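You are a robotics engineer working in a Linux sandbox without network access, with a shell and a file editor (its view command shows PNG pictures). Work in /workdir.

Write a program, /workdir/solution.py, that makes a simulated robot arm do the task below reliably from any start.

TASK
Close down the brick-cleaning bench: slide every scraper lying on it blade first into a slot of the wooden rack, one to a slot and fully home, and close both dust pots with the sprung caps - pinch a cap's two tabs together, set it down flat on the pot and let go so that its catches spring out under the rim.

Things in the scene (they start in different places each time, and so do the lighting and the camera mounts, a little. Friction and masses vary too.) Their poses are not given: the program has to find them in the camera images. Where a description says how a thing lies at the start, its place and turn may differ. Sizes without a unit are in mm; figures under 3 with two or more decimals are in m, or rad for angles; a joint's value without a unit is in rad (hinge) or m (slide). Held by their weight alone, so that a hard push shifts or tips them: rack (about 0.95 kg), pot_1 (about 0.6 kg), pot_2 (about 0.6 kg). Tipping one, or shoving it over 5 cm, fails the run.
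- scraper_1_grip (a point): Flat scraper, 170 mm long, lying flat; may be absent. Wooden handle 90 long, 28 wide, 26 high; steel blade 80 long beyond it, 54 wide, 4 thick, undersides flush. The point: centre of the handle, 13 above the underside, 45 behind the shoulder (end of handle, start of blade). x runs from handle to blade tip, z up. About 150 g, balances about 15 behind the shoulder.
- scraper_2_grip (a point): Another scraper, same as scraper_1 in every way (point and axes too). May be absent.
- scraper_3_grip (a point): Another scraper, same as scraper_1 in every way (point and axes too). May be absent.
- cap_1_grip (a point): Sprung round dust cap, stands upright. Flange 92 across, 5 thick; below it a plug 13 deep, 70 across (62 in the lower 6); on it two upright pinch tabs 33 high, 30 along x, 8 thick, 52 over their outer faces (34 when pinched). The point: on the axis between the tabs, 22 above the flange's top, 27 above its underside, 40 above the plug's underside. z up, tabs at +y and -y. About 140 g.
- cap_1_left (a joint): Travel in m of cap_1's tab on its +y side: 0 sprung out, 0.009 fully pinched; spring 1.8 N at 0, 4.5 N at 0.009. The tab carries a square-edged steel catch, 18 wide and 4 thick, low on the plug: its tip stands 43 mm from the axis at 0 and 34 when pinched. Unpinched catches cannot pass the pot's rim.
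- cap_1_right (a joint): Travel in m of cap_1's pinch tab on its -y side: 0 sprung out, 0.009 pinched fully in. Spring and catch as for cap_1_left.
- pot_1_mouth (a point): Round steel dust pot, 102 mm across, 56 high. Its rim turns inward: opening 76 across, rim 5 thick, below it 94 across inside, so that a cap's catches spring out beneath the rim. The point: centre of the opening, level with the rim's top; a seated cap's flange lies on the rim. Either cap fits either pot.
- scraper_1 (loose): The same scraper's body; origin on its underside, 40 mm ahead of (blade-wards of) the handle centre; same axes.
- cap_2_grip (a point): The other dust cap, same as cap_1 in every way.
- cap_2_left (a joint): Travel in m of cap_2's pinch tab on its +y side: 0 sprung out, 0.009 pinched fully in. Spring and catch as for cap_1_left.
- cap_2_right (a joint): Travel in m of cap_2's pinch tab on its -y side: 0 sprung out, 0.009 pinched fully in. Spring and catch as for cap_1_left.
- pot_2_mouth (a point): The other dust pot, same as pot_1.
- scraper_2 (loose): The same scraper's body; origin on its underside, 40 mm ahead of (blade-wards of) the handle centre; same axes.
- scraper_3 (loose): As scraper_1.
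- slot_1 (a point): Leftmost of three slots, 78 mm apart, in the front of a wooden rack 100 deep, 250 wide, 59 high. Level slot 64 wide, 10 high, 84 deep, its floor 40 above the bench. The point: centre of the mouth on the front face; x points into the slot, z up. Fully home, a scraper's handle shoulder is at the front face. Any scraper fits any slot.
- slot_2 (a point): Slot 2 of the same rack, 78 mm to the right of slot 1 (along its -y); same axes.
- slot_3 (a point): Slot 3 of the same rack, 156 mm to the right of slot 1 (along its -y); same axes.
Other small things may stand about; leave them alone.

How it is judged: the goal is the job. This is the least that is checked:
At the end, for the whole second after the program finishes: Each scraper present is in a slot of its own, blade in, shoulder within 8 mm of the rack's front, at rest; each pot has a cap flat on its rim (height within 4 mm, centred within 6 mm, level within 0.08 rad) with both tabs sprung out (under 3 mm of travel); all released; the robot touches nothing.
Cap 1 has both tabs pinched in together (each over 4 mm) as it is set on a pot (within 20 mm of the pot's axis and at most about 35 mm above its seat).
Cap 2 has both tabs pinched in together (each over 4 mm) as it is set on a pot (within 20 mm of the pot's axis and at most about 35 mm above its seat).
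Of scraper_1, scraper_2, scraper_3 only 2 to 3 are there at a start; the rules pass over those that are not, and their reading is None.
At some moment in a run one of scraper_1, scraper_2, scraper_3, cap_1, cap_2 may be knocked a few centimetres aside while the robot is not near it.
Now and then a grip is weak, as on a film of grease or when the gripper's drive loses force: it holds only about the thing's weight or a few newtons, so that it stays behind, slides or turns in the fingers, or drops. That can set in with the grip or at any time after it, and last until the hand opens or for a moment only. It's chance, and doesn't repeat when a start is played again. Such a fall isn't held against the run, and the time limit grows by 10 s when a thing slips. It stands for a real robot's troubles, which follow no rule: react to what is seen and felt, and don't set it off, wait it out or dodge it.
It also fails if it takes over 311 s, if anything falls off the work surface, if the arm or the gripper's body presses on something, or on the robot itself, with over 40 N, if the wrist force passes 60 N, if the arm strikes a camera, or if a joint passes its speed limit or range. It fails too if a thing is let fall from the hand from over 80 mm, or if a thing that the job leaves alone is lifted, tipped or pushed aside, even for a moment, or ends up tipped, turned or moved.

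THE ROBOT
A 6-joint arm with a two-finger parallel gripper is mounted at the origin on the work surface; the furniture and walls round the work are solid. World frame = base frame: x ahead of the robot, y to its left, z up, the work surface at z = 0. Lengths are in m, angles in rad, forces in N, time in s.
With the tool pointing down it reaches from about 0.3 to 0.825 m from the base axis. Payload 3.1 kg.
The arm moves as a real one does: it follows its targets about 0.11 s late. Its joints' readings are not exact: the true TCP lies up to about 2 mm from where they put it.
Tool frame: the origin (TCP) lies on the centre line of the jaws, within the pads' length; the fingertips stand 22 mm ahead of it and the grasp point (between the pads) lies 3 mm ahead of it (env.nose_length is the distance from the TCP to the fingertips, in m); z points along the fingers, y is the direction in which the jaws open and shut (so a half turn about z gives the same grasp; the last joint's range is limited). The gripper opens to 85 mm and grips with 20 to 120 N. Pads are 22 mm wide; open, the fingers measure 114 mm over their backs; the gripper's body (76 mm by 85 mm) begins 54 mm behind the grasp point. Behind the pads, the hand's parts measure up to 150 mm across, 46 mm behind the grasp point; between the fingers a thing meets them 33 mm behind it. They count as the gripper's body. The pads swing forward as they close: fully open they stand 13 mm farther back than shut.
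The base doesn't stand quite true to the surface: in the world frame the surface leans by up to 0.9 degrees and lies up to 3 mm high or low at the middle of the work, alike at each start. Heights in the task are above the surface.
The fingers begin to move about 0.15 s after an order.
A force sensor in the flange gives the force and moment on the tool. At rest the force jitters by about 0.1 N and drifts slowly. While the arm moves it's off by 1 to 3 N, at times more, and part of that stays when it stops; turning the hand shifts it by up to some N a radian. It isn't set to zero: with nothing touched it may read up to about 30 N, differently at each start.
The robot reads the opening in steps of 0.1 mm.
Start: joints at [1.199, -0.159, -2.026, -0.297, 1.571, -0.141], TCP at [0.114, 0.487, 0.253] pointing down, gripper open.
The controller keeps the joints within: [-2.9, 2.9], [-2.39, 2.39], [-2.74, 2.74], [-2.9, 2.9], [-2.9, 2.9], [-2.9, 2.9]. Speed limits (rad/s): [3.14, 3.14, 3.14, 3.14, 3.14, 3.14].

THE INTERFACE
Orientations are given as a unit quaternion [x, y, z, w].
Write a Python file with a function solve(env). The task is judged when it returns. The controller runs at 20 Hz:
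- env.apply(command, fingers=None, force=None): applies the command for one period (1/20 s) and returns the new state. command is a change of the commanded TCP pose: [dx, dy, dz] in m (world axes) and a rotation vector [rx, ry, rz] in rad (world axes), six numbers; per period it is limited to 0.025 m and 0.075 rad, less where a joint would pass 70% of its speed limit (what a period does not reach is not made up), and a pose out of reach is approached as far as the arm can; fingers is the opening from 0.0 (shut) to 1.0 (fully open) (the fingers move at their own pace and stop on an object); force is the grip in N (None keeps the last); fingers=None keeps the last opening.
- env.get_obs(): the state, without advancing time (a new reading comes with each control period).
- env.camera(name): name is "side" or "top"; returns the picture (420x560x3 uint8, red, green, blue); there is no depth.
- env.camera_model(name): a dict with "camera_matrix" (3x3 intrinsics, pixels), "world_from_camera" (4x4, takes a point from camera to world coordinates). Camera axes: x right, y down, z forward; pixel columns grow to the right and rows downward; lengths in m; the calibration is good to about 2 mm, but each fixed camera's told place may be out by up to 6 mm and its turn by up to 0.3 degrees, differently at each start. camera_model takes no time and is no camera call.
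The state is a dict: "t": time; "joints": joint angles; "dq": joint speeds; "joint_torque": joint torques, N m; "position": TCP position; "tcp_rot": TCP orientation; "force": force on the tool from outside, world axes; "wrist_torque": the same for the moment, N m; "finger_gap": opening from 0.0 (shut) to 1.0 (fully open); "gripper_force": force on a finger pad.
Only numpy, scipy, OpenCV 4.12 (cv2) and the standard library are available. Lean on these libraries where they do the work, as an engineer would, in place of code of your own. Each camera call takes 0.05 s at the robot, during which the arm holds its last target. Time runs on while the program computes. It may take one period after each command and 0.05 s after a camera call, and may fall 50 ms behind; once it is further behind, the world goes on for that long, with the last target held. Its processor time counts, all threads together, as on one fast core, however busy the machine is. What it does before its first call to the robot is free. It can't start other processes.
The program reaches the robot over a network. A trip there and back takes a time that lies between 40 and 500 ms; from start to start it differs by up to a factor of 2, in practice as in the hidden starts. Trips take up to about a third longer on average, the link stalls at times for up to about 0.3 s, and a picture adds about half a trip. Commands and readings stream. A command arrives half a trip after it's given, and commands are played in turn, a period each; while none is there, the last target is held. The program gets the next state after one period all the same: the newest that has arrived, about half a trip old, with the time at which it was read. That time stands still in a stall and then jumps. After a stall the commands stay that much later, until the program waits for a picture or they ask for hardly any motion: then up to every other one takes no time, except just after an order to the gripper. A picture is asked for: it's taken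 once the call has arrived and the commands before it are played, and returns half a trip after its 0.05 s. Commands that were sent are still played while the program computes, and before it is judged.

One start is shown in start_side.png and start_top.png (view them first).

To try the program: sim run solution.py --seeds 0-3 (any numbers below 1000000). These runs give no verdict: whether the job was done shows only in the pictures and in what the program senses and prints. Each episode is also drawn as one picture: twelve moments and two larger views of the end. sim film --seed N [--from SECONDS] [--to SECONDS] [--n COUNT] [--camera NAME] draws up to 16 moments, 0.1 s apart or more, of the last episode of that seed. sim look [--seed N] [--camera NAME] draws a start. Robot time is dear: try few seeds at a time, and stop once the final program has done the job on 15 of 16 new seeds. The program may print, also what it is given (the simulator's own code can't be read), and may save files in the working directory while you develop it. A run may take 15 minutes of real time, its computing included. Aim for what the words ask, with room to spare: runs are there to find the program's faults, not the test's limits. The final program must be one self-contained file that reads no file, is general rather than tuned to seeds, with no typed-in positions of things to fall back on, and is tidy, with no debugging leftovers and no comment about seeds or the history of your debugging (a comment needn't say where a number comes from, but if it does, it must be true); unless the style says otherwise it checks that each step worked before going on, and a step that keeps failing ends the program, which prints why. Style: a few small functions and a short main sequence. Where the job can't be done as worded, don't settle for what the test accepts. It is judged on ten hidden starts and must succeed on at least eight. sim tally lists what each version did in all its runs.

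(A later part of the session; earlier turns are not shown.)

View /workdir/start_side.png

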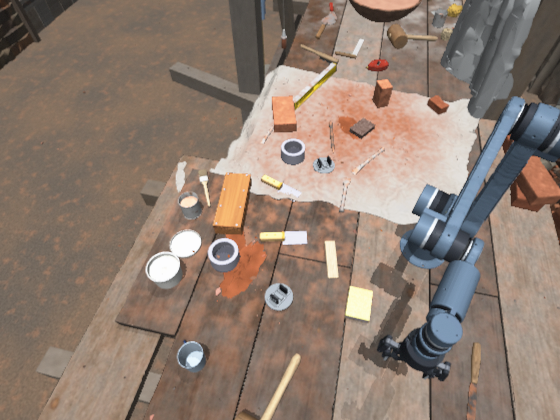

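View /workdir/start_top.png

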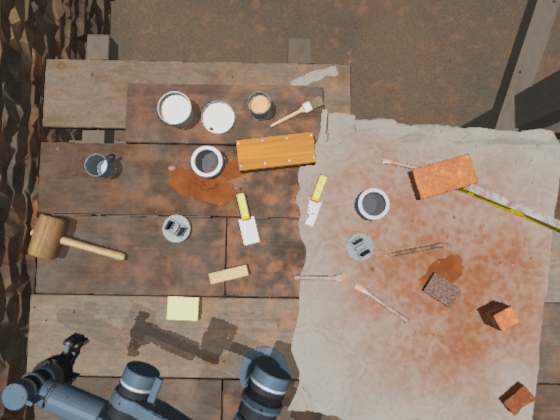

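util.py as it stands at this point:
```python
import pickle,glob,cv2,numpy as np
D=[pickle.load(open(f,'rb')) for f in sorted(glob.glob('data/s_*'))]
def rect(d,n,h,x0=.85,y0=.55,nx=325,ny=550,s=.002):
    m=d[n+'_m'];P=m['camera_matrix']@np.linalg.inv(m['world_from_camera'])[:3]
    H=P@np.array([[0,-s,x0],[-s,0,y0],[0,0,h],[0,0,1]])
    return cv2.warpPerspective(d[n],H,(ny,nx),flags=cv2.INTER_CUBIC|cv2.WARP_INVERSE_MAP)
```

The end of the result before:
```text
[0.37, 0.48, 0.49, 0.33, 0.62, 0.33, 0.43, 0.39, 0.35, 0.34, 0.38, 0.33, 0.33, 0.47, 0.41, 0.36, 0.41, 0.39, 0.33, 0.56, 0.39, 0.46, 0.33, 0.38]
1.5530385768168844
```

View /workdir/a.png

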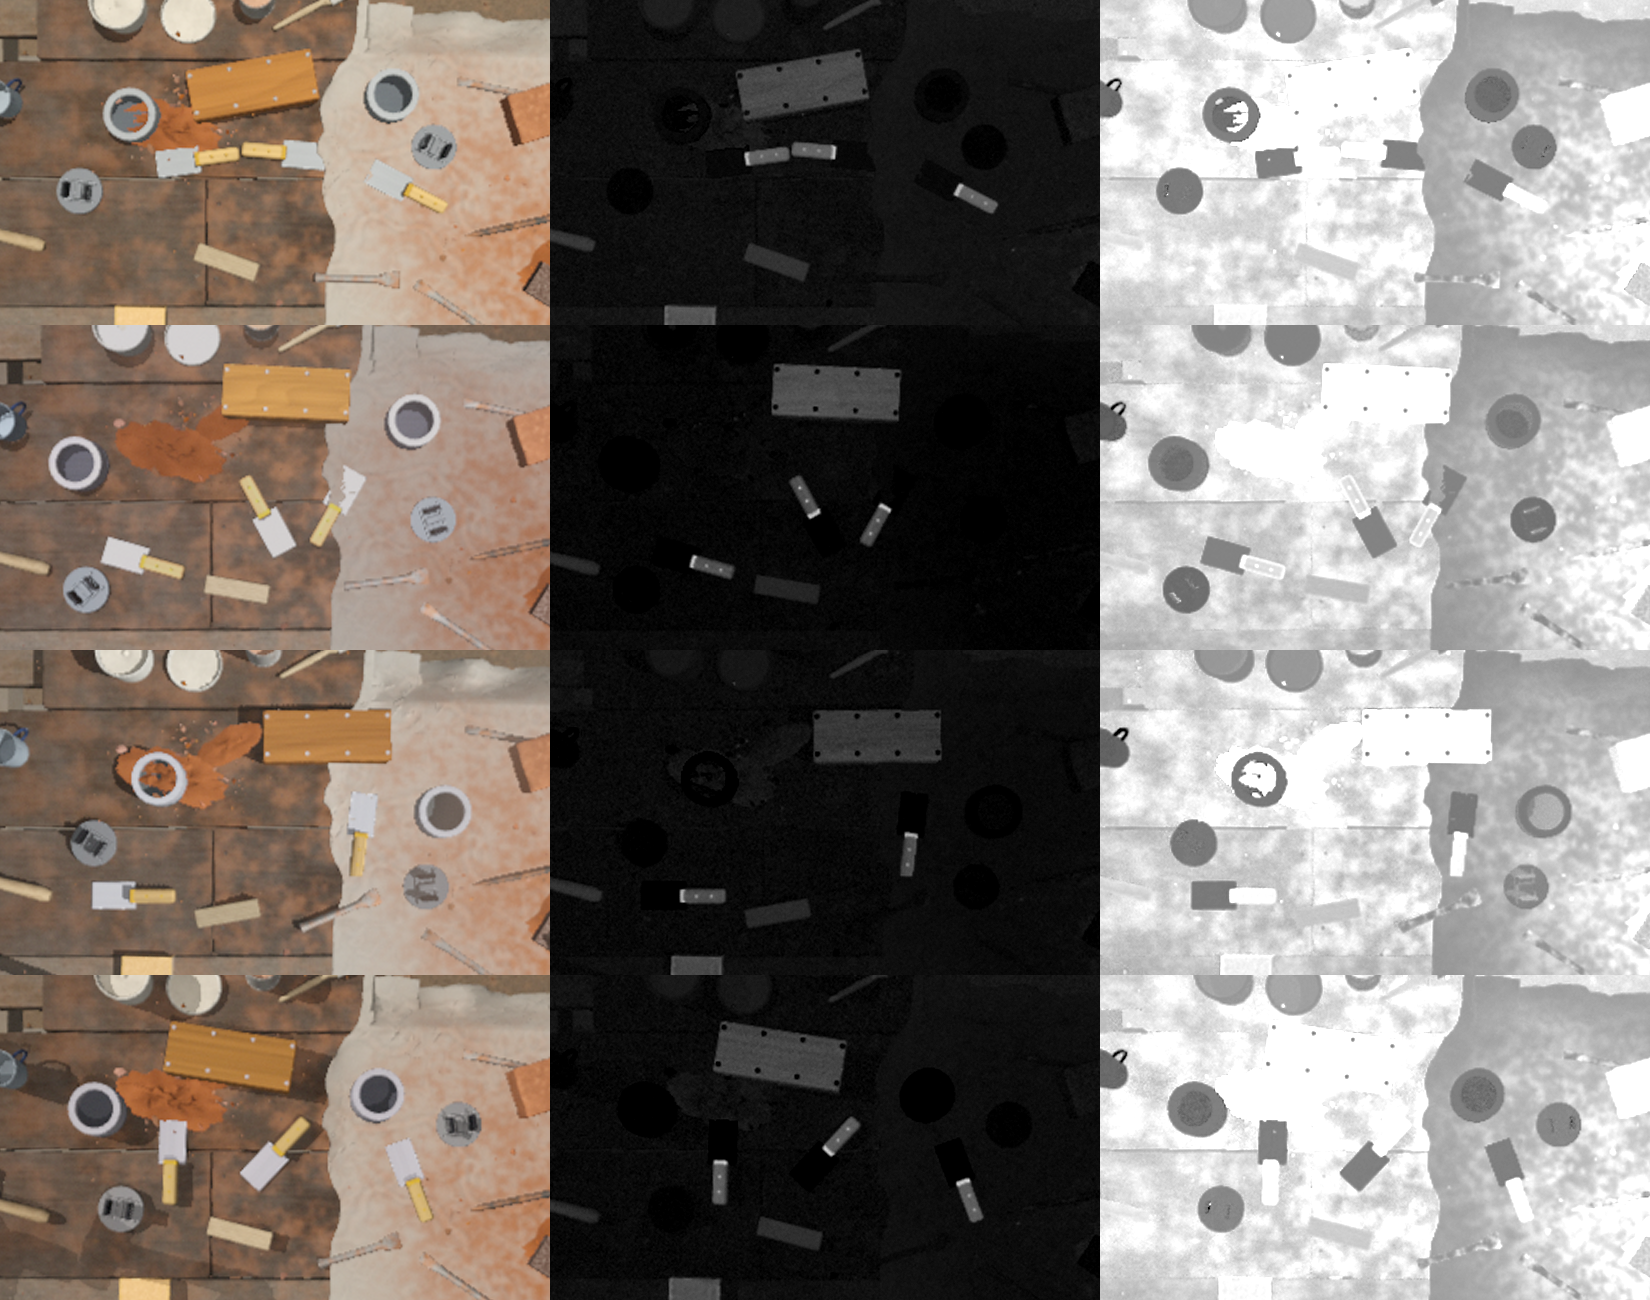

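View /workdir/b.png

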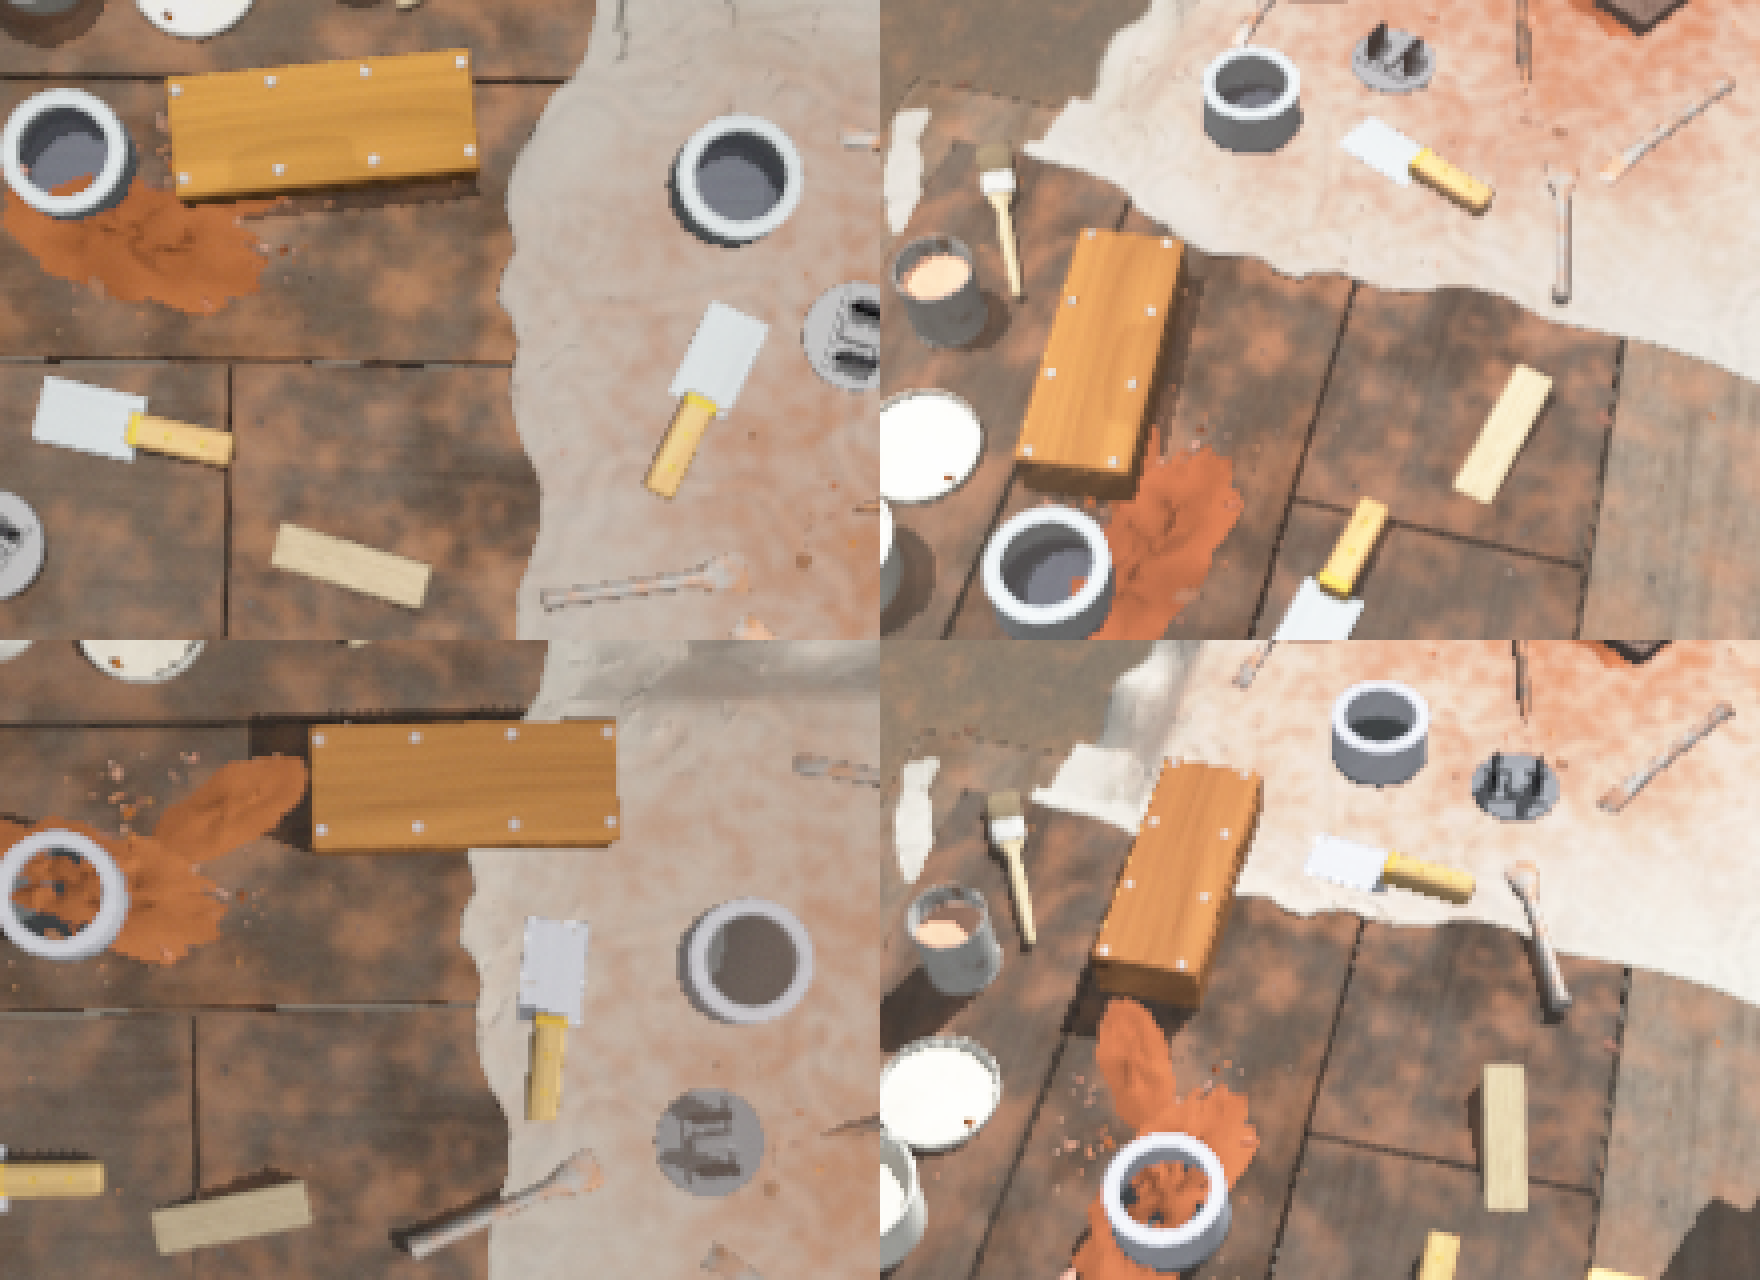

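```bash
cd /workdir; cat > vis.py <<'E'
import cv2
import numpy as np
from scipy.linalg import block_diag
from scipy.optimize import least_squares
from scipy.spatial.transform import Rotation

MM = 0.001
CAMERAS = ("top", "side")


# ---------------------------------------------------------------- geometry

def frame(x=0.0, y=0.0, z=0.0, rx=0.0, ry=0.0, rz=0.0):
    """4x4 pose from a shift and a rotation vector."""
    pose = np.eye(4)
    pose[:3, :3] = cv2.Rodrigues(np.array([rx, ry, rz], float))[0]
    pose[:3, 3] = x, y, z
    return pose


def moved(pose, points):
    return points @ pose[:3, :3].T + pose[:3, 3]


def heading(pose):
    return np.arctan2(pose[1, 0], pose[0, 0])


def wrap(angle):
    return (angle + np.pi) % (2 * np.pi) - np.pi


def between(a, b):
    """Pose b as seen from pose a."""
    return np.linalg.inv(a) @ b


# ---------------------------------------------------------------- shapes
# An outline is an array of rows (x, y, outward normal x, y, z if the side faces
# away from the camera, z if it faces it, colour channel that is higher inside).

YELLOW, YELLOW_HUE, STEEL, STEEL_HUE, LIGHT = range(5)
MIN_STEP = np.array([10, 8, 14, 6, 10])


def channels(picture):
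    r, g, b = cv2.split(picture.astype(np.float32))
    yellow, light = 3 * g - 2 * b - r, (r + g + b) / 3
    return [yellow, 150 * yellow / (light + 20), 2 * b - r, 150 * (b - r) / (light + 20), light]


def line(a, b, far, near, channel, spacing=5):
    """Straight edge from a to b (mm), with the inside on its left."""
    a, b = np.array(a, float), np.array(b, float)
    length = np.linalg.norm(b - a)
    tx, ty = (b - a) / length
    points = np.linspace(a, b, int(length / spacing) + 2)[1:-1]
    return np.array([[*p * MM, ty, -tx, far * MM, near * MM, channel] for p in points])


def chain(corners, *args):
    return np.vstack([line(a, b, *args) for a, b in zip(corners, corners[1:])])


def circle(radius, far, near, channel, outward=1):
    turn = np.linspace(0, 2 * np.pi, 48, endpoint=False)
    return np.array([[radius * MM * c, radius * MM * s, outward * c, outward * s, far * MM, near * MM, channel]
                     for c, s in zip(np.cos(turn), np.sin(turn))])


# Origins are on the underside: the scraper's at its shoulder, the rack's below the middle slot's mouth.
OUTLINE = {
    "rack": chain([(0, -125), (100, -125), (100, 125), (0, 125), (0, -125)], 59, 59, YELLOW, 7),
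    "pot": np.vstack([circle(51, 56, 56, STEEL), circle(38, 56, 56, STEEL, -1)]),
    "cap": circle(46, 18, 13, STEEL_HUE),
    "scraper": np.vstack([chain([(0, -27), (80, -27), (80, 27), (0, 27)], 4, 3, STEEL, 4),
                          chain([(0, 14), (-90, 14), (-90, -14), (0, -14)], 25, 1, YELLOW_HUE)]),
}


def box(x, y, x0, x1, half_width):
    return (x >= x0) & (x <= x1) & (abs(y) <= half_width)


# Plan views for the first search: (height, turns to try, half size, [(channel, weight, picture of x, y in mm)]).
TEMPLATE = {
    "rack": (59, np.radians(np.arange(-60, 61, 4)), 165,
             [(YELLOW, 1.0, lambda x, y: box(x, y, 0, 100, 125))]),
    "pot": (56, [0.0], 57, [(STEEL, 1.0, lambda x, y: abs(np.hypot(x, y) - 44.5) <= 6.5)]),
    "cap": (18, [0.0], 57, [(STEEL_HUE, 1.0, lambda x, y: np.hypot(x, y) <= 46)]),
    "scraper": (20, np.radians(np.arange(0, 360, 8)), 100,
                [(YELLOW, 0.7, lambda x, y: box(x, y, -90, 0, 14) * (1 + 0.8 * (x > -9))),
                 (STEEL_HUE, 0.3, lambda x, y: box(x, y, 0, 80, 27) * 1.0 - box(x, y, -90, 0, 14))]),
}
E
python3 -c "
from util import *
for i in (0,6,16,20,23,9):
  d=D[i]
import numpy as np
a=D[8]['top'][225:255,190:245];b=D[8]['side'][235:285,275:325];c=D[9]['top'][185:245,150:215]
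cv2.imwrite('a.png',np.hstack([cv2.resize(x[...,::-1],None,fx=600/x.shape[0],fy=600/x.shape[0],interpolation=cv2.INTER_NEAREST)[:600] for x in (a,c)]))
"
```

View /workdir/a.png

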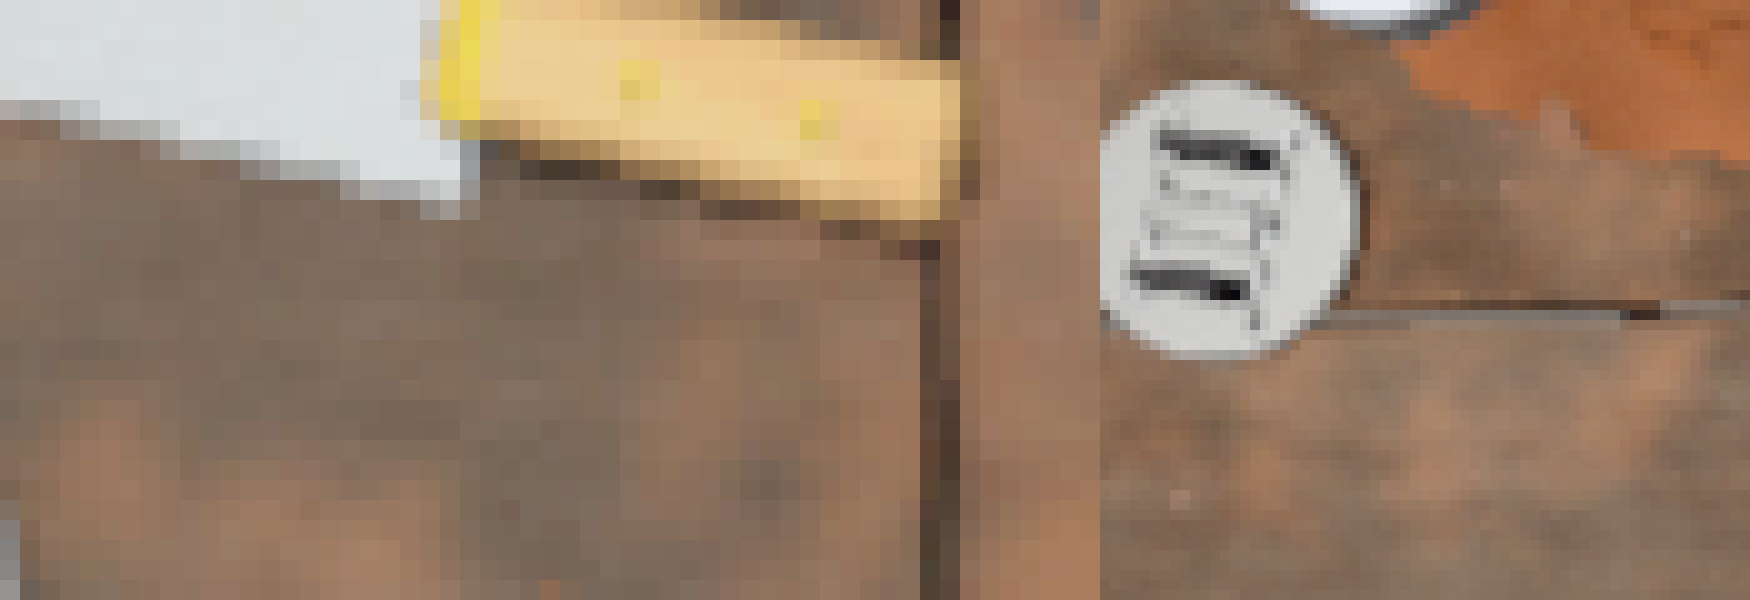

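```bash
cd /workdir; python3 - <<'E'
s=open('vis.py').read()
s=s[:s.index('# Plan views')]
s+='''# Plan views for the first search: height, turns to try, half size and a list of
# (colour channel, weight, picture as a function of x and y), all in mm.
TEMPLATE = {
    "rack": (59, np.radians(np.arange(-60, 61, 4)), 176, [(YELLOW, 1.0, lambda x, y: box(x, y, 0, 100, 125))]),
    "pot": (56, [0.0], 60, [(STEEL, 1.0, lambda x, y: abs(np.hypot(x, y) - 44.5) <= 6.5)]),
    "cap": (18, [0.0], 60, [(STEEL_HUE, 1.0, lambda x, y: np.hypot(x, y) <= 46)]),
    "scraper": (20, np.radians(np.arange(0, 360, 8)), 104,
                [(YELLOW, 0.75, lambda x, y: box(x, y, -90, 0, 14) * (1 + 0.8 * (x > -9))),
                 (STEEL_HUE, 0.25, lambda x, y: box(x, y, 0, 80, 27))]),
}
CELL = 4
PLAN_CORNER, PLAN_CELLS = np.array([0.05, -0.75]), (232, 376)
TAB_POINTS = np.array([[x, y, z] for x in (-11, -4, 4, 11) for y in (-22, 22) for z in (30, 38, 46)]) * MM

# Spread of a pose (x, y, z, turns about x, y, z) round its first guess.
LYING = np.array([0.01, 0.01, 0.0004, 0.002, 0.002, 0.15])
LOOSE = np.array([0.01, 0.01, 0.01, 0.1, 0.1, 0.15])
HELD = np.array([0.008, 0.0006, 0.002, 0.004, 0.03, 0.004])


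# ---------------------------------------------------------------- seeing

def sample(image, uv):
    return cv2.remap(image, uv.astype(np.float32), None, cv2.INTER_LINEAR, borderMode=cv2.BORDER_REPLICATE)


def correlate(plan, picture, turn, half):
    """Normalised correlation of a plan view with one turned template, at every cell."""
    axis = np.arange(-half - CELL * 3 / 8, half + CELL / 2, CELL / 4)
    x, y = np.meshgrid(axis, axis)
    c, s = np.cos(turn), np.sin(turn)
    fine = picture(c * x + s * y, c * y - s * x).astype(np.float32)
    template = cv2.resize(fine, None, fx=0.25, fy=0.25, interpolation=cv2.INTER_AREA)
    mask = cv2.dilate((template > 0).astype(np.uint8), cv2.getStructuringElement(cv2.MORPH_ELLIPSE, (5, 5)))
    padded = cv2.copyMakeBorder(plan, *[half // CELL] * 4, cv2.BORDER_REFLECT)
    return np.nan_to_num(cv2.matchTemplate(padded, template, cv2.TM_CCOEFF_NORMED, mask=mask), posinf=0, neginf=0)


class Eyes:
    """Finds things with both cameras, and learns the errors of their poses and the lean of the bench."""

    def __init__(self, env):
        self.env = env
        self.models = {name: env.camera_model(name) for name in CAMERAS}
        self.errors = np.zeros(15)
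        spread = ([0.004] * 3 + [0.003] * 3) * 2 + [0.002, 0.01, 0.01]
        self.certainty = np.diag(1 / np.array(spread))

    def look(self):
        self.images = {name: channels(self.env.camera(name)) for name in CAMERAS}

    def camera(self, name, errors):
        first = 6 * CAMERAS.index(name)
        return self.models[name]["world_from_camera"] @ frame(*errors[first:first + 6])

    def bench(self, errors=None):
        """Pose of the bench's surface; it is the world's but for its lean and height."""
        height, rx, ry = (self.errors if errors is None else errors)[12:]
        return frame(0.5, 0, height, rx, ry) @ frame(-0.5)

    def project(self, name, points, errors=None):
        camera = self.camera(name, self.errors if errors is None else errors)
        rays = (points - camera[:3, 3]) @ camera[:3, :3] @ self.models[name]["camera_matrix"].T
        return rays[:, :2] / rays[:, 2:]

    def search(self, kind, count, lift=0.0):
        """The best template matches in the top view, as (score, pose on the bench)."""
        height, turns, half, parts = TEMPLATE[kind]
        x, y = np.meshgrid(*[start + np.arange(n) * CELL * MM for start, n in zip(PLAN_CORNER, PLAN_CELLS)])
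        points = np.stack([x, y, np.full_like(x, lift + height * MM)], -1).reshape(-1, 3)
        uv = self.project("top", moved(self.bench(), points)).reshape(*x.shape, 2)
        plans = {channel: sample(self.images["top"][channel], uv) for channel, _, _ in parts}
        scores = np.array([sum(weight * correlate(plans[channel], picture, turn, half)
                               for channel, weight, picture in parts) for turn in turns])
        best = scores.max(0) * (abs(np.hypot(x, y) - 0.55) < 0.28) * (x > 0.15)
        found = []
        for _ in range(count):
            at = np.unravel_index(best.argmax(), best.shape)
            found.append((best[at], frame(x[at], y[at], lift, rz=turns[scores[:, at[0], at[1]].argmax()])))
            best[np.hypot(x - x[at], y - y[at]) < 0.05] = 0
        return found

    def edges(self, name, outline, pose, reach, hidden):
        """Looks across the outline for colour steps; returns model points, pixels, normals and the number sought."""
        eye = self.camera(name, self.errors)[:3, 3]
        local_eye = moved(np.linalg.inv(pose), eye)
        facing = np.sum((local_eye[:2] - outline[:, :2]) * outline[:, 2:4], 1) > 0
        points = np.c_[outline[:, :2], np.where(facing, outline[:, 5], outline[:, 4])]
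        along = np.c_[-outline[:, 3], outline[:, 2], np.zeros(len(outline))]
        uv = self.project(name, moved(pose, points))
        tangent = self.project(name, moved(pose, points + along * MM)) - uv
        normal = np.c_[-tangent[:, 1], tangent[:, 0]] / np.linalg.norm(tangent, axis=1)[:, None]
        steps = np.arange(-reach - 1, reach + 1.1, 0.25)
        across = uv[:, None] + steps[None, :, None] * normal[:, None]
        channel = outline[:, 6].astype(int)
        profile = np.array([sample(image, across) for image in self.images[name]])[channel, np.arange(len(uv))]
        fall = profile[:, :-6] - profile[:, 6:]
        offsets = steps[3:-3]
        peak = (fall * np.exp(-0.5 * (offsets / reach) ** 2)).argmax(1)
        strength = fall[np.arange(len(uv)), peak]
        weight = np.maximum(fall - 0.5 * strength[:, None], 1e-6) * (abs(offsets - offsets[peak, None]) <= 1.25)
        offset = weight @ offsets / weight.sum(1)
        visible = ~hidden(eye, moved(pose, points)) if hidden else np.ones(len(uv), bool)
        keep = visible & (strength > MIN_STEP[channel])
        return points[keep], (uv + offset[:, None] * normal)[keep], normal[keep], visible.sum()

    def fit(self, outline, guess, spread, on_bench=True, learn=False, hidden=None, reaches=(5, 3, 2, 1.5)):
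        """Fits an outline to both pictures. Returns the pose, in the guess's terms, and the share of edges that agree.

        With learn, the camera errors are fitted too, and kept if the fit is good."""
        start, size = self.errors, 21 if learn else 6

        def errors_of(v):
            return start + v[6:] if learn else start

        def world_pose(v):
            return (self.bench(errors_of(v)) if on_bench else np.eye(4)) @ guess @ frame(*v[:6])

        def misses(v):
            pose = world_pose(v)
            return np.concatenate([np.sum((self.project(name, moved(pose, points), errors_of(v)) - uv) * normal, 1)
                                   for name, (points, uv, normal, _) in seen.items()])

        def residuals(v):
            soft = reach / 6
            miss = misses(v)
            return np.r_[np.sign(miss) * soft * np.sqrt(np.log1p((miss / soft) ** 2)) / 0.6, prior @ v]

        prior = block_diag(np.diag(1 / spread), self.certainty)[:size, :size]
        v = np.zeros(size)
        for reach in reaches:
            self.errors = errors_of(v)
            seen = {name: self.edges(name, outline, world_pose(v), reach, hidden) for name in CAMERAS}
            result = least_squares(residuals, v, x_scale=0.003, max_nfev=8, ftol=1e-3)
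            v = result.x
        share = np.sum(abs(misses(v)) < 0.7) / max(sum(s[3] for s in seen.values()), 40)
        self.errors = start
        if learn and share > 0.6:
            self.errors = errors_of(v)
            self.certainty = np.linalg.qr(result.jac, mode="r")[6:, 6:]
        self.dbg = (seen, misses(v), v)
        return guess @ frame(*v[:6]), share

    def tabs(self, cap):
        """Turns a cap's pose to where its tabs show darkest; also returns their darkness against the flange."""
        turns = np.radians(np.arange(0, 180, 2))
        points = moved(self.bench(), np.vstack([moved(cap @ frame(rz=turn), TAB_POINTS) for turn in turns]))
        flange = moved(self.bench() @ cap, np.c_[circle(39, 0, 0, 0)[:, :2], np.full(48, 0.018)])
        dark = 0
        for name in CAMERAS:
            light = self.images[name][LIGHT]
            tabs = sample(light, self.project(name, points).reshape(len(turns), -1, 2)).mean(1)
            dark = dark + (1 - tabs / np.median(sample(light, self.project(name, flange)[None]))) / 2
        weight = np.maximum(dark - 0.85 * dark.max(), 0)
        return cap @ frame(rz=np.angle(weight @ np.exp(2j * turns)) / 2), dark.max()
'''
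open('vis.py','w').write(s)
E
cat > t1.py <<'E'
from util import *
from vis import *
import time,sys
np.set_printoptions(precision=1,suppress=True,linewidth=200)
cv2.setNumThreads(1)
class Env:
    def __init__(s,d): s.d=d
    def camera(s,n): return s.d[n]
    def camera_model(s,n): return s.d[n+'_m']
if __name__=='__main__':
 for i,d in enumerate(D):
    e=Eyes(Env(d));e.look();t=time.process_time();o=''
    for k,n in (('rack',1),('pot',3),('cap',6),('scraper',4)):
        o+='\n   '+k
        for j,(sc,p) in enumerate(e.search(k,n)):
            q,sh=e.fit(OUTLINE[k],p,LYING,learn=(k=='rack' or k=='pot' and j<2),reaches=(8,5,3,2,1.5) if k=='rack' else (4,2,1.5))
            o+=' | %.2f %.2f (%.0f,%.0f)'%(sc,sh,q[0,3]*1e3,q[1,3]*1e3)
            if k=='cap': o+=' %.2f'%e.tabs(q)[1]
    print(i,'%.1fs'%(time.process_time()-t),e.errors*1e3,o)
E
OMP_NUM_THREADS=1 python3 t1.py
```

```text
0 1.7s [ 2.4 -0.8 -2.8  1.2  2.5  0.6  0.4  1.9 -2.8 -2.2 -0.9 -0.1 -1.  -1.  14.8] 
   rack | 0.88 0.93 (629,31)
   pot | 0.86 0.99 (660,-237) | 0.84 0.92 (622,281) | 0.48 0.18 (813,166)
   cap | 0.95 0.99 (472,390) 0.73 | 0.93 0.96 (560,-327) 0.72 | 0.74 0.31 (672,-251) 0.36 | 0.65 0.16 (628,450) 0.02 | 0.59 0.33 (269,-557) 0.02 | 0.59 0.25 (513,196) -0.00
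   scraper | 0.89 0.84 (475,-269) | 0.86 0.82 (548,-27) | 0.85 0.99 (535,158) | 0.69 0.44 (439,-354)
1 1.8s [-0.8  1.4  0.3 -0.8  0.2 -2.1 -2.3 -3.3 -2.5  1.8 -1.4  2.4 -0.9  0.  12.9] 
   rack | 0.89 0.94 (575,96)
   pot | 0.92 0.99 (644,-299) | 0.84 1.00 (539,392) | 0.45 0.16 (815,166)
   cap | 0.95 1.00 (438,273) 0.70 | 0.93 0.96 (472,-405) 0.68 | 0.70 0.21 (655,-313) 0.30 | 0.64 0.17 (545,411) 0.15 | 0.59 0.32 (271,-558) 0.03 | 0.59 0.21 (442,-155) -0.03
   scraper | 0.81 0.83 (425,-196) | 0.79 0.94 (350,312) | 0.65 0.30 (365,467) | 0.57 0.25 (392,543)
2 1.7s [-0.7 -1.  -0.8  0.8  0.1 -1.1  1.1 -2.7 -2.2  1.8  0.5  1.6 -1.   2.6 13. ] 
   rack | 0.89 0.98 (629,8)
   pot | 0.87 1.00 (665,-242) | 0.84 0.93 (580,246) | 0.31 0.07 (799,-219)
   cap | 0.93 0.98 (470,367) 0.70 | 0.92 0.97 (578,-350) 0.71 | 0.75 0.30 (681,-252) 0.33 | 0.63 0.43 (418,-13) -0.64 | 0.60 0.20 (630,449) 0.11 | 0.59 0.28 (277,-557) 0.03
   scraper | 0.87 0.92 (435,23) | 0.86 1.00 (456,216) | 0.84 0.82 (435,-271) | 0.67 0.33 (360,-219)
3 1.8s [-0.7 -0.2 -2.7  0.4 -0.4  1.5  0.8  0.3  1.6 -0.7 -0.8 -0.9 -0.3 -7.3  9.1] 
   rack | 0.85 0.96 (613,70)
   pot | 0.91 1.00 (581,-258) | 0.88 0.96 (651,287) | 0.46 0.15 (816,161)
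   cap | 0.95 0.94 (473,-363) 0.69 | 0.92 1.00 (482,497) 0.66 | 0.74 0.36 (592,-271) 0.28 | 0.66 0.18 (632,450) 0.04 | 0.63 0.33 (402,-9) -0.28 | 0.60 0.38 (454,157) -0.12
   scraper | 0.88 0.97 (438,-28) | 0.88 0.98 (481,124) | 0.84 0.87 (393,-180) | 0.66 0.45 (559,75)
4 1.7s [ 0.6 -0.2 -2.7  0.5  0.7 -1.6  0.3 -0.7 -2.5 -0.4  0.4  1.8 -1.3 -7.1 12.5] 
   rack | 0.86 0.97 (605,122)
   pot | 0.85 1.00 (639,-251) | 0.83 0.98 (582,333) | 0.51 0.16 (814,163)
   cap | 0.95 1.00 (336,300) 0.69 | 0.93 0.95 (472,-376) 0.72 | 0.67 0.33 (634,-245) -0.39 | 0.64 0.20 (624,452) 0.02 | 0.64 0.18 (588,351) -0.06 | 0.63 0.34 (400,-1) 0.08
   scraper | 0.91 0.97 (440,-11) | 0.86 0.88 (438,-186) | 0.63 0.21 (362,457) | 0.62 0.21 (308,128)
5 1.7s [ 1.  -1.3 -2.5  1.2  1.1 -2.6  0.7 -0.8 -3.2 -0.1  1.5  2.6 -1.4 -1.7 10.6] 
   rack | 0.88 0.98 (615,42)
   pot | 0.89 1.00 (662,-241) | 0.87 0.99 (632,316) | 0.54 0.17 (811,162)
   cap | 0.96 0.95 (453,-386) 0.65 | 0.94 0.94 (447,377) 0.68 | 0.74 0.24 (674,-253) 0.26 | 0.65 0.19 (619,441) 0.02 | 0.59 0.34 (267,-558) 0.02 | 0.55 0.40 (437,65) -0.72
   scraper | 0.86 0.96 (436,22) | 0.85 0.96 (414,191) | 0.80 0.72 (536,-100) | 0.62 0.25 (360,462)
6 1.8s [-0.2 -0.8 -2.6  0.7 -0.3  2.   1.5 -0.9 -0.3  0.9 -0.7 -1.1 -0.8 -2.6 10.7] 
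   rack | 0.89 0.98 (662,-19)
   pot | 0.93 0.99 (657,-273) | 0.88 0.98 (575,394) | 0.46 0.18 (817,164)
   cap | 0.96 0.96 (323,384) 0.69 | 0.94 1.00 (462,-317) 0.63 | 0.68 0.32 (582,415) 0.08 | 0.67 0.30 (650,-263) -0.24 | 0.61 0.33 (273,-563) 0.01 | 0.61 0.49 (433,1) -0.27
   scraper | 0.90 0.98 (468,21) | 0.89 0.96 (382,275) | 0.84 0.78 (492,-122) | 0.68 0.49 (356,184)
7 1.7s [-0.4 -0.1 -2.5  0.1  0.2  0.   0.3 -0.6 -0.7  0.  -0.9  0.9 -0.8 -1.8 14.2] 
   rack | 0.86 0.98 (616,-5)
   pot | 0.86 1.00 (535,-299) | 0.83 0.98 (660,262) | 0.39 0.17 (817,167)
   cap | 0.96 0.98 (366,-271) 0.58 | 0.95 0.96 (542,366) 0.69 | 0.72 0.41 (532,-291) -0.28 | 0.66 0.24 (521,-9) -0.08 | 0.63 0.16 (627,450) 0.02 | 0.60 0.41 (274,-558) 0.02
   scraper | 0.91 0.97 (492,21) | 0.87 0.98 (542,190) | 0.70 0.46 (574,103) | 0.64 0.24 (360,448)
8 1.7s [ 0.4  1.  -0.9 -0.6  0.5 -2.4 -1.8 -3.9 -4.5  2.8 -0.9  2.8 -1.7 -0.8 15.9] 
   rack | 0.89 0.99 (647,53)
   pot | 0.91 0.99 (657,-285) | 0.84 0.98 (672,270) | 0.35 0.02 (442,20)
   cap | 0.95 0.98 (530,-391) 0.66 | 0.94 1.00 (348,332) 0.68 | 0.73 0.25 (672,-297) 0.33 | 0.63 0.20 (630,452) 0.03 | 0.59 0.28 (510,-276) -0.11 | 0.59 0.32 (276,-558) 0.02
   scraper | 0.90 0.93 (447,219) | 0.87 0.76 (479,-261) | 0.62 0.28 (366,467) | 0.61 0.30 (396,-220)
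9 1.7s [ 2.2 -0.1 -2.3  0.2  2.  -0.3 -0.4  1.7 -1.7 -1.8 -1.2  0.9 -0.7 -2.6 13.2] 
   rack | 0.86 0.97 (645,-48)
   pot | 0.91 0.98 (596,-321) | 0.89 0.97 (643,292) | 0.53 0.18 (814,158)
   cap | 0.96 0.96 (474,-399) 0.64 | 0.94 0.98 (531,353) 0.66 | 0.64 0.19 (625,446) 0.02 | 0.61 0.26 (203,264) -0.01 | 0.60 0.48 (444,-54) 0.01 | 0.59 0.35 (592,-314) -0.19
   scraper | 0.91 0.94 (483,-66) | 0.86 0.81 (433,-260) | 0.66 0.47 (575,-70) | 0.63 0.23 (361,454)
10 1.8s [-0.  -0.2 -3.4  0.3  0.5 -1.3  0.2 -2.4 -2.4  1.3 -0.   1.8 -1.7 -1.1 12.8] 
   rack | 0.88 0.95 (563,31)
   pot | 0.93 1.00 (573,-210) | 0.85 0.98 (614,310) | 0.40 0.13 (816,168)
   cap | 0.94 0.89 (477,-358) 0.57 | 0.93 1.00 (477,380) 0.56 | 0.66 0.15 (633,456) 0.01 | 0.61 0.36 (439,71) -0.58 | 0.60 0.35 (272,-556) 0.02 | 0.60 0.26 (568,-201) -0.08
   scraper | 0.89 1.00 (441,27) | 0.84 1.00 (434,226) | 0.83 0.61 (434,-151) | 0.65 0.28 (362,462)
11 1.7s [-0.8 -3.8 -2.9  3.2  0.3 -0.9  4.6  1.4  0.1 -1.6  2.8  1.5 -0.6  0.8 19.5] 
   rack | 0.89 0.93 (648,-61)
   pot | 0.93 0.96 (577,-370) | 0.84 0.95 (657,204) | 0.46 0.16 (813,165)
   cap | 0.95 0.99 (453,386) 0.64 | 0.95 0.94 (476,-452) 0.58 | 0.71 0.27 (588,-389) 0.41 | 0.64 0.15 (625,452) 0.10 | 0.59 0.29 (272,-561) 0.04 | 0.56 0.25 (452,252) -0.02
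   scraper | 0.86 0.98 (510,-9) | 0.86 0.97 (459,210) | 0.65 0.29 (361,458) | 0.65 0.40 (586,29)
12 1.7s [ 1.7  1.5 -2.5 -1.   1.6 -1.1 -2.6 -0.4 -2.3 -0.  -2.2  1.6 -1.1 -0.8 13.8] 
   rack | 0.89 0.97 (579,-11)
   pot | 0.89 0.97 (518,-264) | 0.86 0.93 (617,221) | 0.43 0.15 (817,164)
   cap | 0.94 1.00 (371,347) 0.64 | 0.92 0.96 (594,-398) 0.63 | 0.67 0.39 (514,-254) -0.15 | 0.65 0.19 (626,454) 0.02 | 0.61 0.38 (271,-562) 0.01 | 0.57 0.25 (472,248) -0.47
   scraper | 0.89 1.00 (461,208) | 0.86 0.91 (451,-94) | 0.83 0.99 (376,-257) | 0.64 0.24 (315,103)
13 1.7s [ 0.8 -0.3 -2.7  0.4  1.2 -2.6 -0.2 -0.2 -2.3 -0.7  0.3  2.9 -1.2 -4.3 14.7] 
   rack | 0.90 0.99 (643,1)
   pot | 0.88 0.96 (587,-347) | 0.84 0.95 (676,214) | 0.41 0.16 (816,167)
   cap | 0.96 1.00 (400,292) 0.69 | 0.96 0.94 (457,-387) 0.72 | 0.73 0.28 (597,-365) 0.34 | 0.65 0.17 (628,451) 0.02 | 0.65 0.30 (690,228) 0.00 | 0.60 0.36 (272,-556) 0.02
   scraper | 0.88 0.89 (534,49) | 0.86 0.92 (455,-193) | 0.72 0.72 (554,226) | 0.63 0.26 (362,462)
14 1.7s [ 1.2 -1.  -0.1  0.6  1.1 -0.3  1.3  1.7 -1.5 -1.3  0.8  0.4 -0.1  1.8  3.2] 
   rack | 0.84 0.88 (646,51)
   pot | 0.91 1.00 (615,-329) | 0.81 0.97 (654,261) | 0.48 0.14 (812,169)
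   cap | 0.96 0.97 (411,292) 0.69 | 0.94 0.93 (380,-283) 0.68 | 0.68 0.24 (625,-344) 0.31 | 0.63 0.16 (623,457) 0.03 | 0.62 0.34 (524,43) -0.21 | 0.59 0.35 (272,-558) 0.01
   scraper | 0.89 0.96 (493,63) | 0.86 0.77 (516,-259) | 0.80 0.87 (536,178) | 0.67 0.21 (572,-185)
15 1.7s [ 0.2  0.4 -2.9 -0.   0.8  0.2 -1.  -0.7 -1.9  0.1 -1.8  0.5 -1.2  1.5 15.1] 
   rack | 0.90 0.99 (581,-26)
   pot | 0.88 0.99 (546,-347) | 0.84 0.96 (617,219) | 0.48 0.20 (813,168)
   cap | 0.94 0.97 (357,340) 0.66 | 0.93 0.98 (422,-256) 0.64 | 0.65 0.40 (542,-341) -0.33 | 0.65 0.20 (624,451) 0.03 | 0.61 0.32 (270,-559) -0.00 | 0.60 0.32 (498,185) 0.04
   scraper | 0.87 0.89 (443,-123) | 0.84 0.99 (520,147) | 0.65 0.40 (510,-62) | 0.62 0.32 (306,6)
16 1.8s [ 1.5 -0.7 -3.7  1.1  2.  -0.8  0.2  2.1 -1.1 -2.7 -0.2  1.  -0.9 -3.6 12.3] 
   rack | 0.89 0.96 (612,28)
   pot | 0.88 0.99 (611,241) | 0.84 1.00 (631,-273) | 0.56 0.19 (811,164)
   cap | 0.93 1.00 (485,453) 0.69 | 0.83 0.93 (584,-394) 0.65 | 0.64 0.40 (627,-263) -0.18 | 0.62 0.24 (622,455) 0.03 | 0.61 0.47 (317,253) -0.33 | 0.60 0.35 (267,-561) 0.02
   scraper | 0.90 0.90 (354,235) | 0.87 0.81 (411,-274) | 0.86 0.94 (499,-28) | 0.63 0.33 (443,213)
17 1.7s [ 0.5 -1.9 -2.4  1.5  0.6 -0.2  2.4  0.5 -1.8 -0.5  0.6  1.  -0.9 -1.9 18.1] 
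   rack | 0.91 0.96 (635,6)
   pot | 0.93 1.00 (550,-218) | 0.83 0.97 (595,294) | 0.50 0.19 (816,160)
   cap | 0.96 0.96 (346,311) 0.69 | 0.93 0.97 (484,-364) 0.72 | 0.71 0.23 (559,-229) 0.32 | 0.65 0.21 (625,451) 0.03 | 0.61 0.48 (537,-36) 0.06 | 0.58 0.31 (272,-566) 0.01
   scraper | 0.89 0.96 (498,-40) | 0.87 0.96 (488,100) | 0.64 0.28 (361,450) | 0.61 0.33 (315,166)
18 1.7s [ 0.4  0.1 -4.7  0.2  0.6 -0.5 -0.3  0.  -0.5  0.2 -1.   1.1 -1.3  3.4 18.3] 
   rack | 0.90 0.97 (632,-69)
   pot | 0.93 1.00 (533,-231) | 0.80 0.93 (623,205) | 0.41 0.16 (815,169)
   cap | 0.94 0.95 (470,390) 0.72 | 0.93 0.96 (439,-385) 0.72 | 0.70 0.21 (539,-243) 0.24 | 0.65 0.45 (524,276) -0.30 | 0.64 0.15 (626,451) 0.02 | 0.59 0.32 (273,-554) 0.02
   scraper | 0.87 0.96 (548,311) | 0.84 0.83 (413,-229) | 0.63 0.28 (363,462) | 0.59 0.23 (326,162)
19 1.7s [ 1.4 -1.  -2.7  1.   2.1 -0.   1.1  0.3 -2.7 -1.3 -0.1  0.4 -1.2 -2.1 10.5] 
   rack | 0.88 0.98 (587,65)
   pot | 0.90 1.00 (641,298) | 0.86 1.00 (646,-247) | 0.31 0.12 (199,378)
   cap | 0.95 1.00 (382,275) 0.66 | 0.94 0.94 (477,-376) 0.74 | 0.74 0.25 (659,-257) 0.29 | 0.65 0.16 (629,452) 0.02 | 0.60 0.33 (278,-555) 0.03 | 0.58 0.40 (462,51) -0.52
   scraper | 0.88 0.97 (464,7) | 0.82 0.79 (450,-179) | 0.63 0.24 (366,462) | 0.59 0.34 (344,104)
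20 1.7s [-0.4 -2.  -1.2  1.   0.2 -0.2  2.9  0.   0.3 -0.   1.6  0.7 -0.2  2.1  5.5] 
   rack | 0.88 0.90 (627,-102)
   pot | 0.93 0.95 (530,-333) | 0.83 0.81 (594,232) | 0.42 0.21 (820,165)
   cap | 0.94 0.98 (468,366) 0.66 | 0.82 0.92 (380,-304) 0.50 | 0.65 0.20 (629,446) 0.03 | 0.61 0.34 (272,-568) 0.30 | 0.58 0.26 (378,334) -0.17 | 0.56 0.04 (745,344) 0.06
   scraper | 0.89 0.99 (362,294) | 0.85 0.78 (490,-173) | 0.70 0.46 (399,-164) | 0.67 0.44 (361,201)
21 1.7s [ 1.7  2.2  1.2 -1.9  2.2 -1.2 -3.4 -1.  -4.3  0.2 -3.1  1.9 -0.7  2.4 14.2] 
   rack | 0.86 0.97 (608,145)
   pot | 0.91 0.96 (527,-313) | 0.82 0.98 (551,322) | 0.44 0.17 (816,168)
   cap | 0.94 1.00 (380,303) 0.65 | 0.92 0.99 (390,-258) 0.68 | 0.69 0.29 (524,-307) -0.15 | 0.65 0.18 (623,448) 0.02 | 0.61 0.30 (544,332) -0.19 | 0.60 0.32 (270,-560) 0.02
   scraper | 0.86 0.96 (480,125) | 0.85 0.81 (625,-205) | 0.82 0.81 (445,-139) | 0.67 0.48 (548,-154)
22 1.7s [ 0.2  0.4 -1.8 -0.3  0.7 -1.7 -0.4 -1.2 -1.4  0.5 -0.   2.  -0.9  0.6  9.5] 
   rack | 0.89 0.96 (579,-66)
   pot | 0.90 1.00 (575,-317) | 0.85 0.96 (620,246) | 0.52 0.17 (814,161)
   cap | 0.96 0.91 (447,-383) 0.61 | 0.94 1.00 (510,422) 0.65 | 0.73 0.27 (584,-334) 0.33 | 0.65 0.18 (628,452) 0.02 | 0.61 0.31 (193,265) -0.00 | 0.60 0.33 (268,-564) 0.01
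   scraper | 0.86 0.81 (457,-206) | 0.84 0.99 (441,221) | 0.62 0.24 (360,458) | 0.57 0.24 (388,540)
23 1.8s [-0.   0.5  0.2 -0.3  0.5 -3.  -0.5 -1.5 -1.2  0.3  0.3  3.3 -0.4 -3.4 13. ] 
   rack | 0.87 0.92 (633,97)
   pot | 0.89 0.94 (578,354) | 0.87 0.95 (608,-203) | 0.47 0.14 (814,161)
   cap | 0.94 0.97 (380,310) 0.65 | 0.92 0.93 (552,-370) 0.65 | 0.72 0.31 (604,-196) 0.43 | 0.66 0.27 (590,372) 0.04 | 0.61 0.30 (515,205) -0.14 | 0.61 0.23 (463,26) -0.37
   scraper | 0.91 0.99 (493,-1) | 0.86 0.97 (480,210) | 0.86 0.81 (442,-275) | 0.64 0.34 (356,-308)
```

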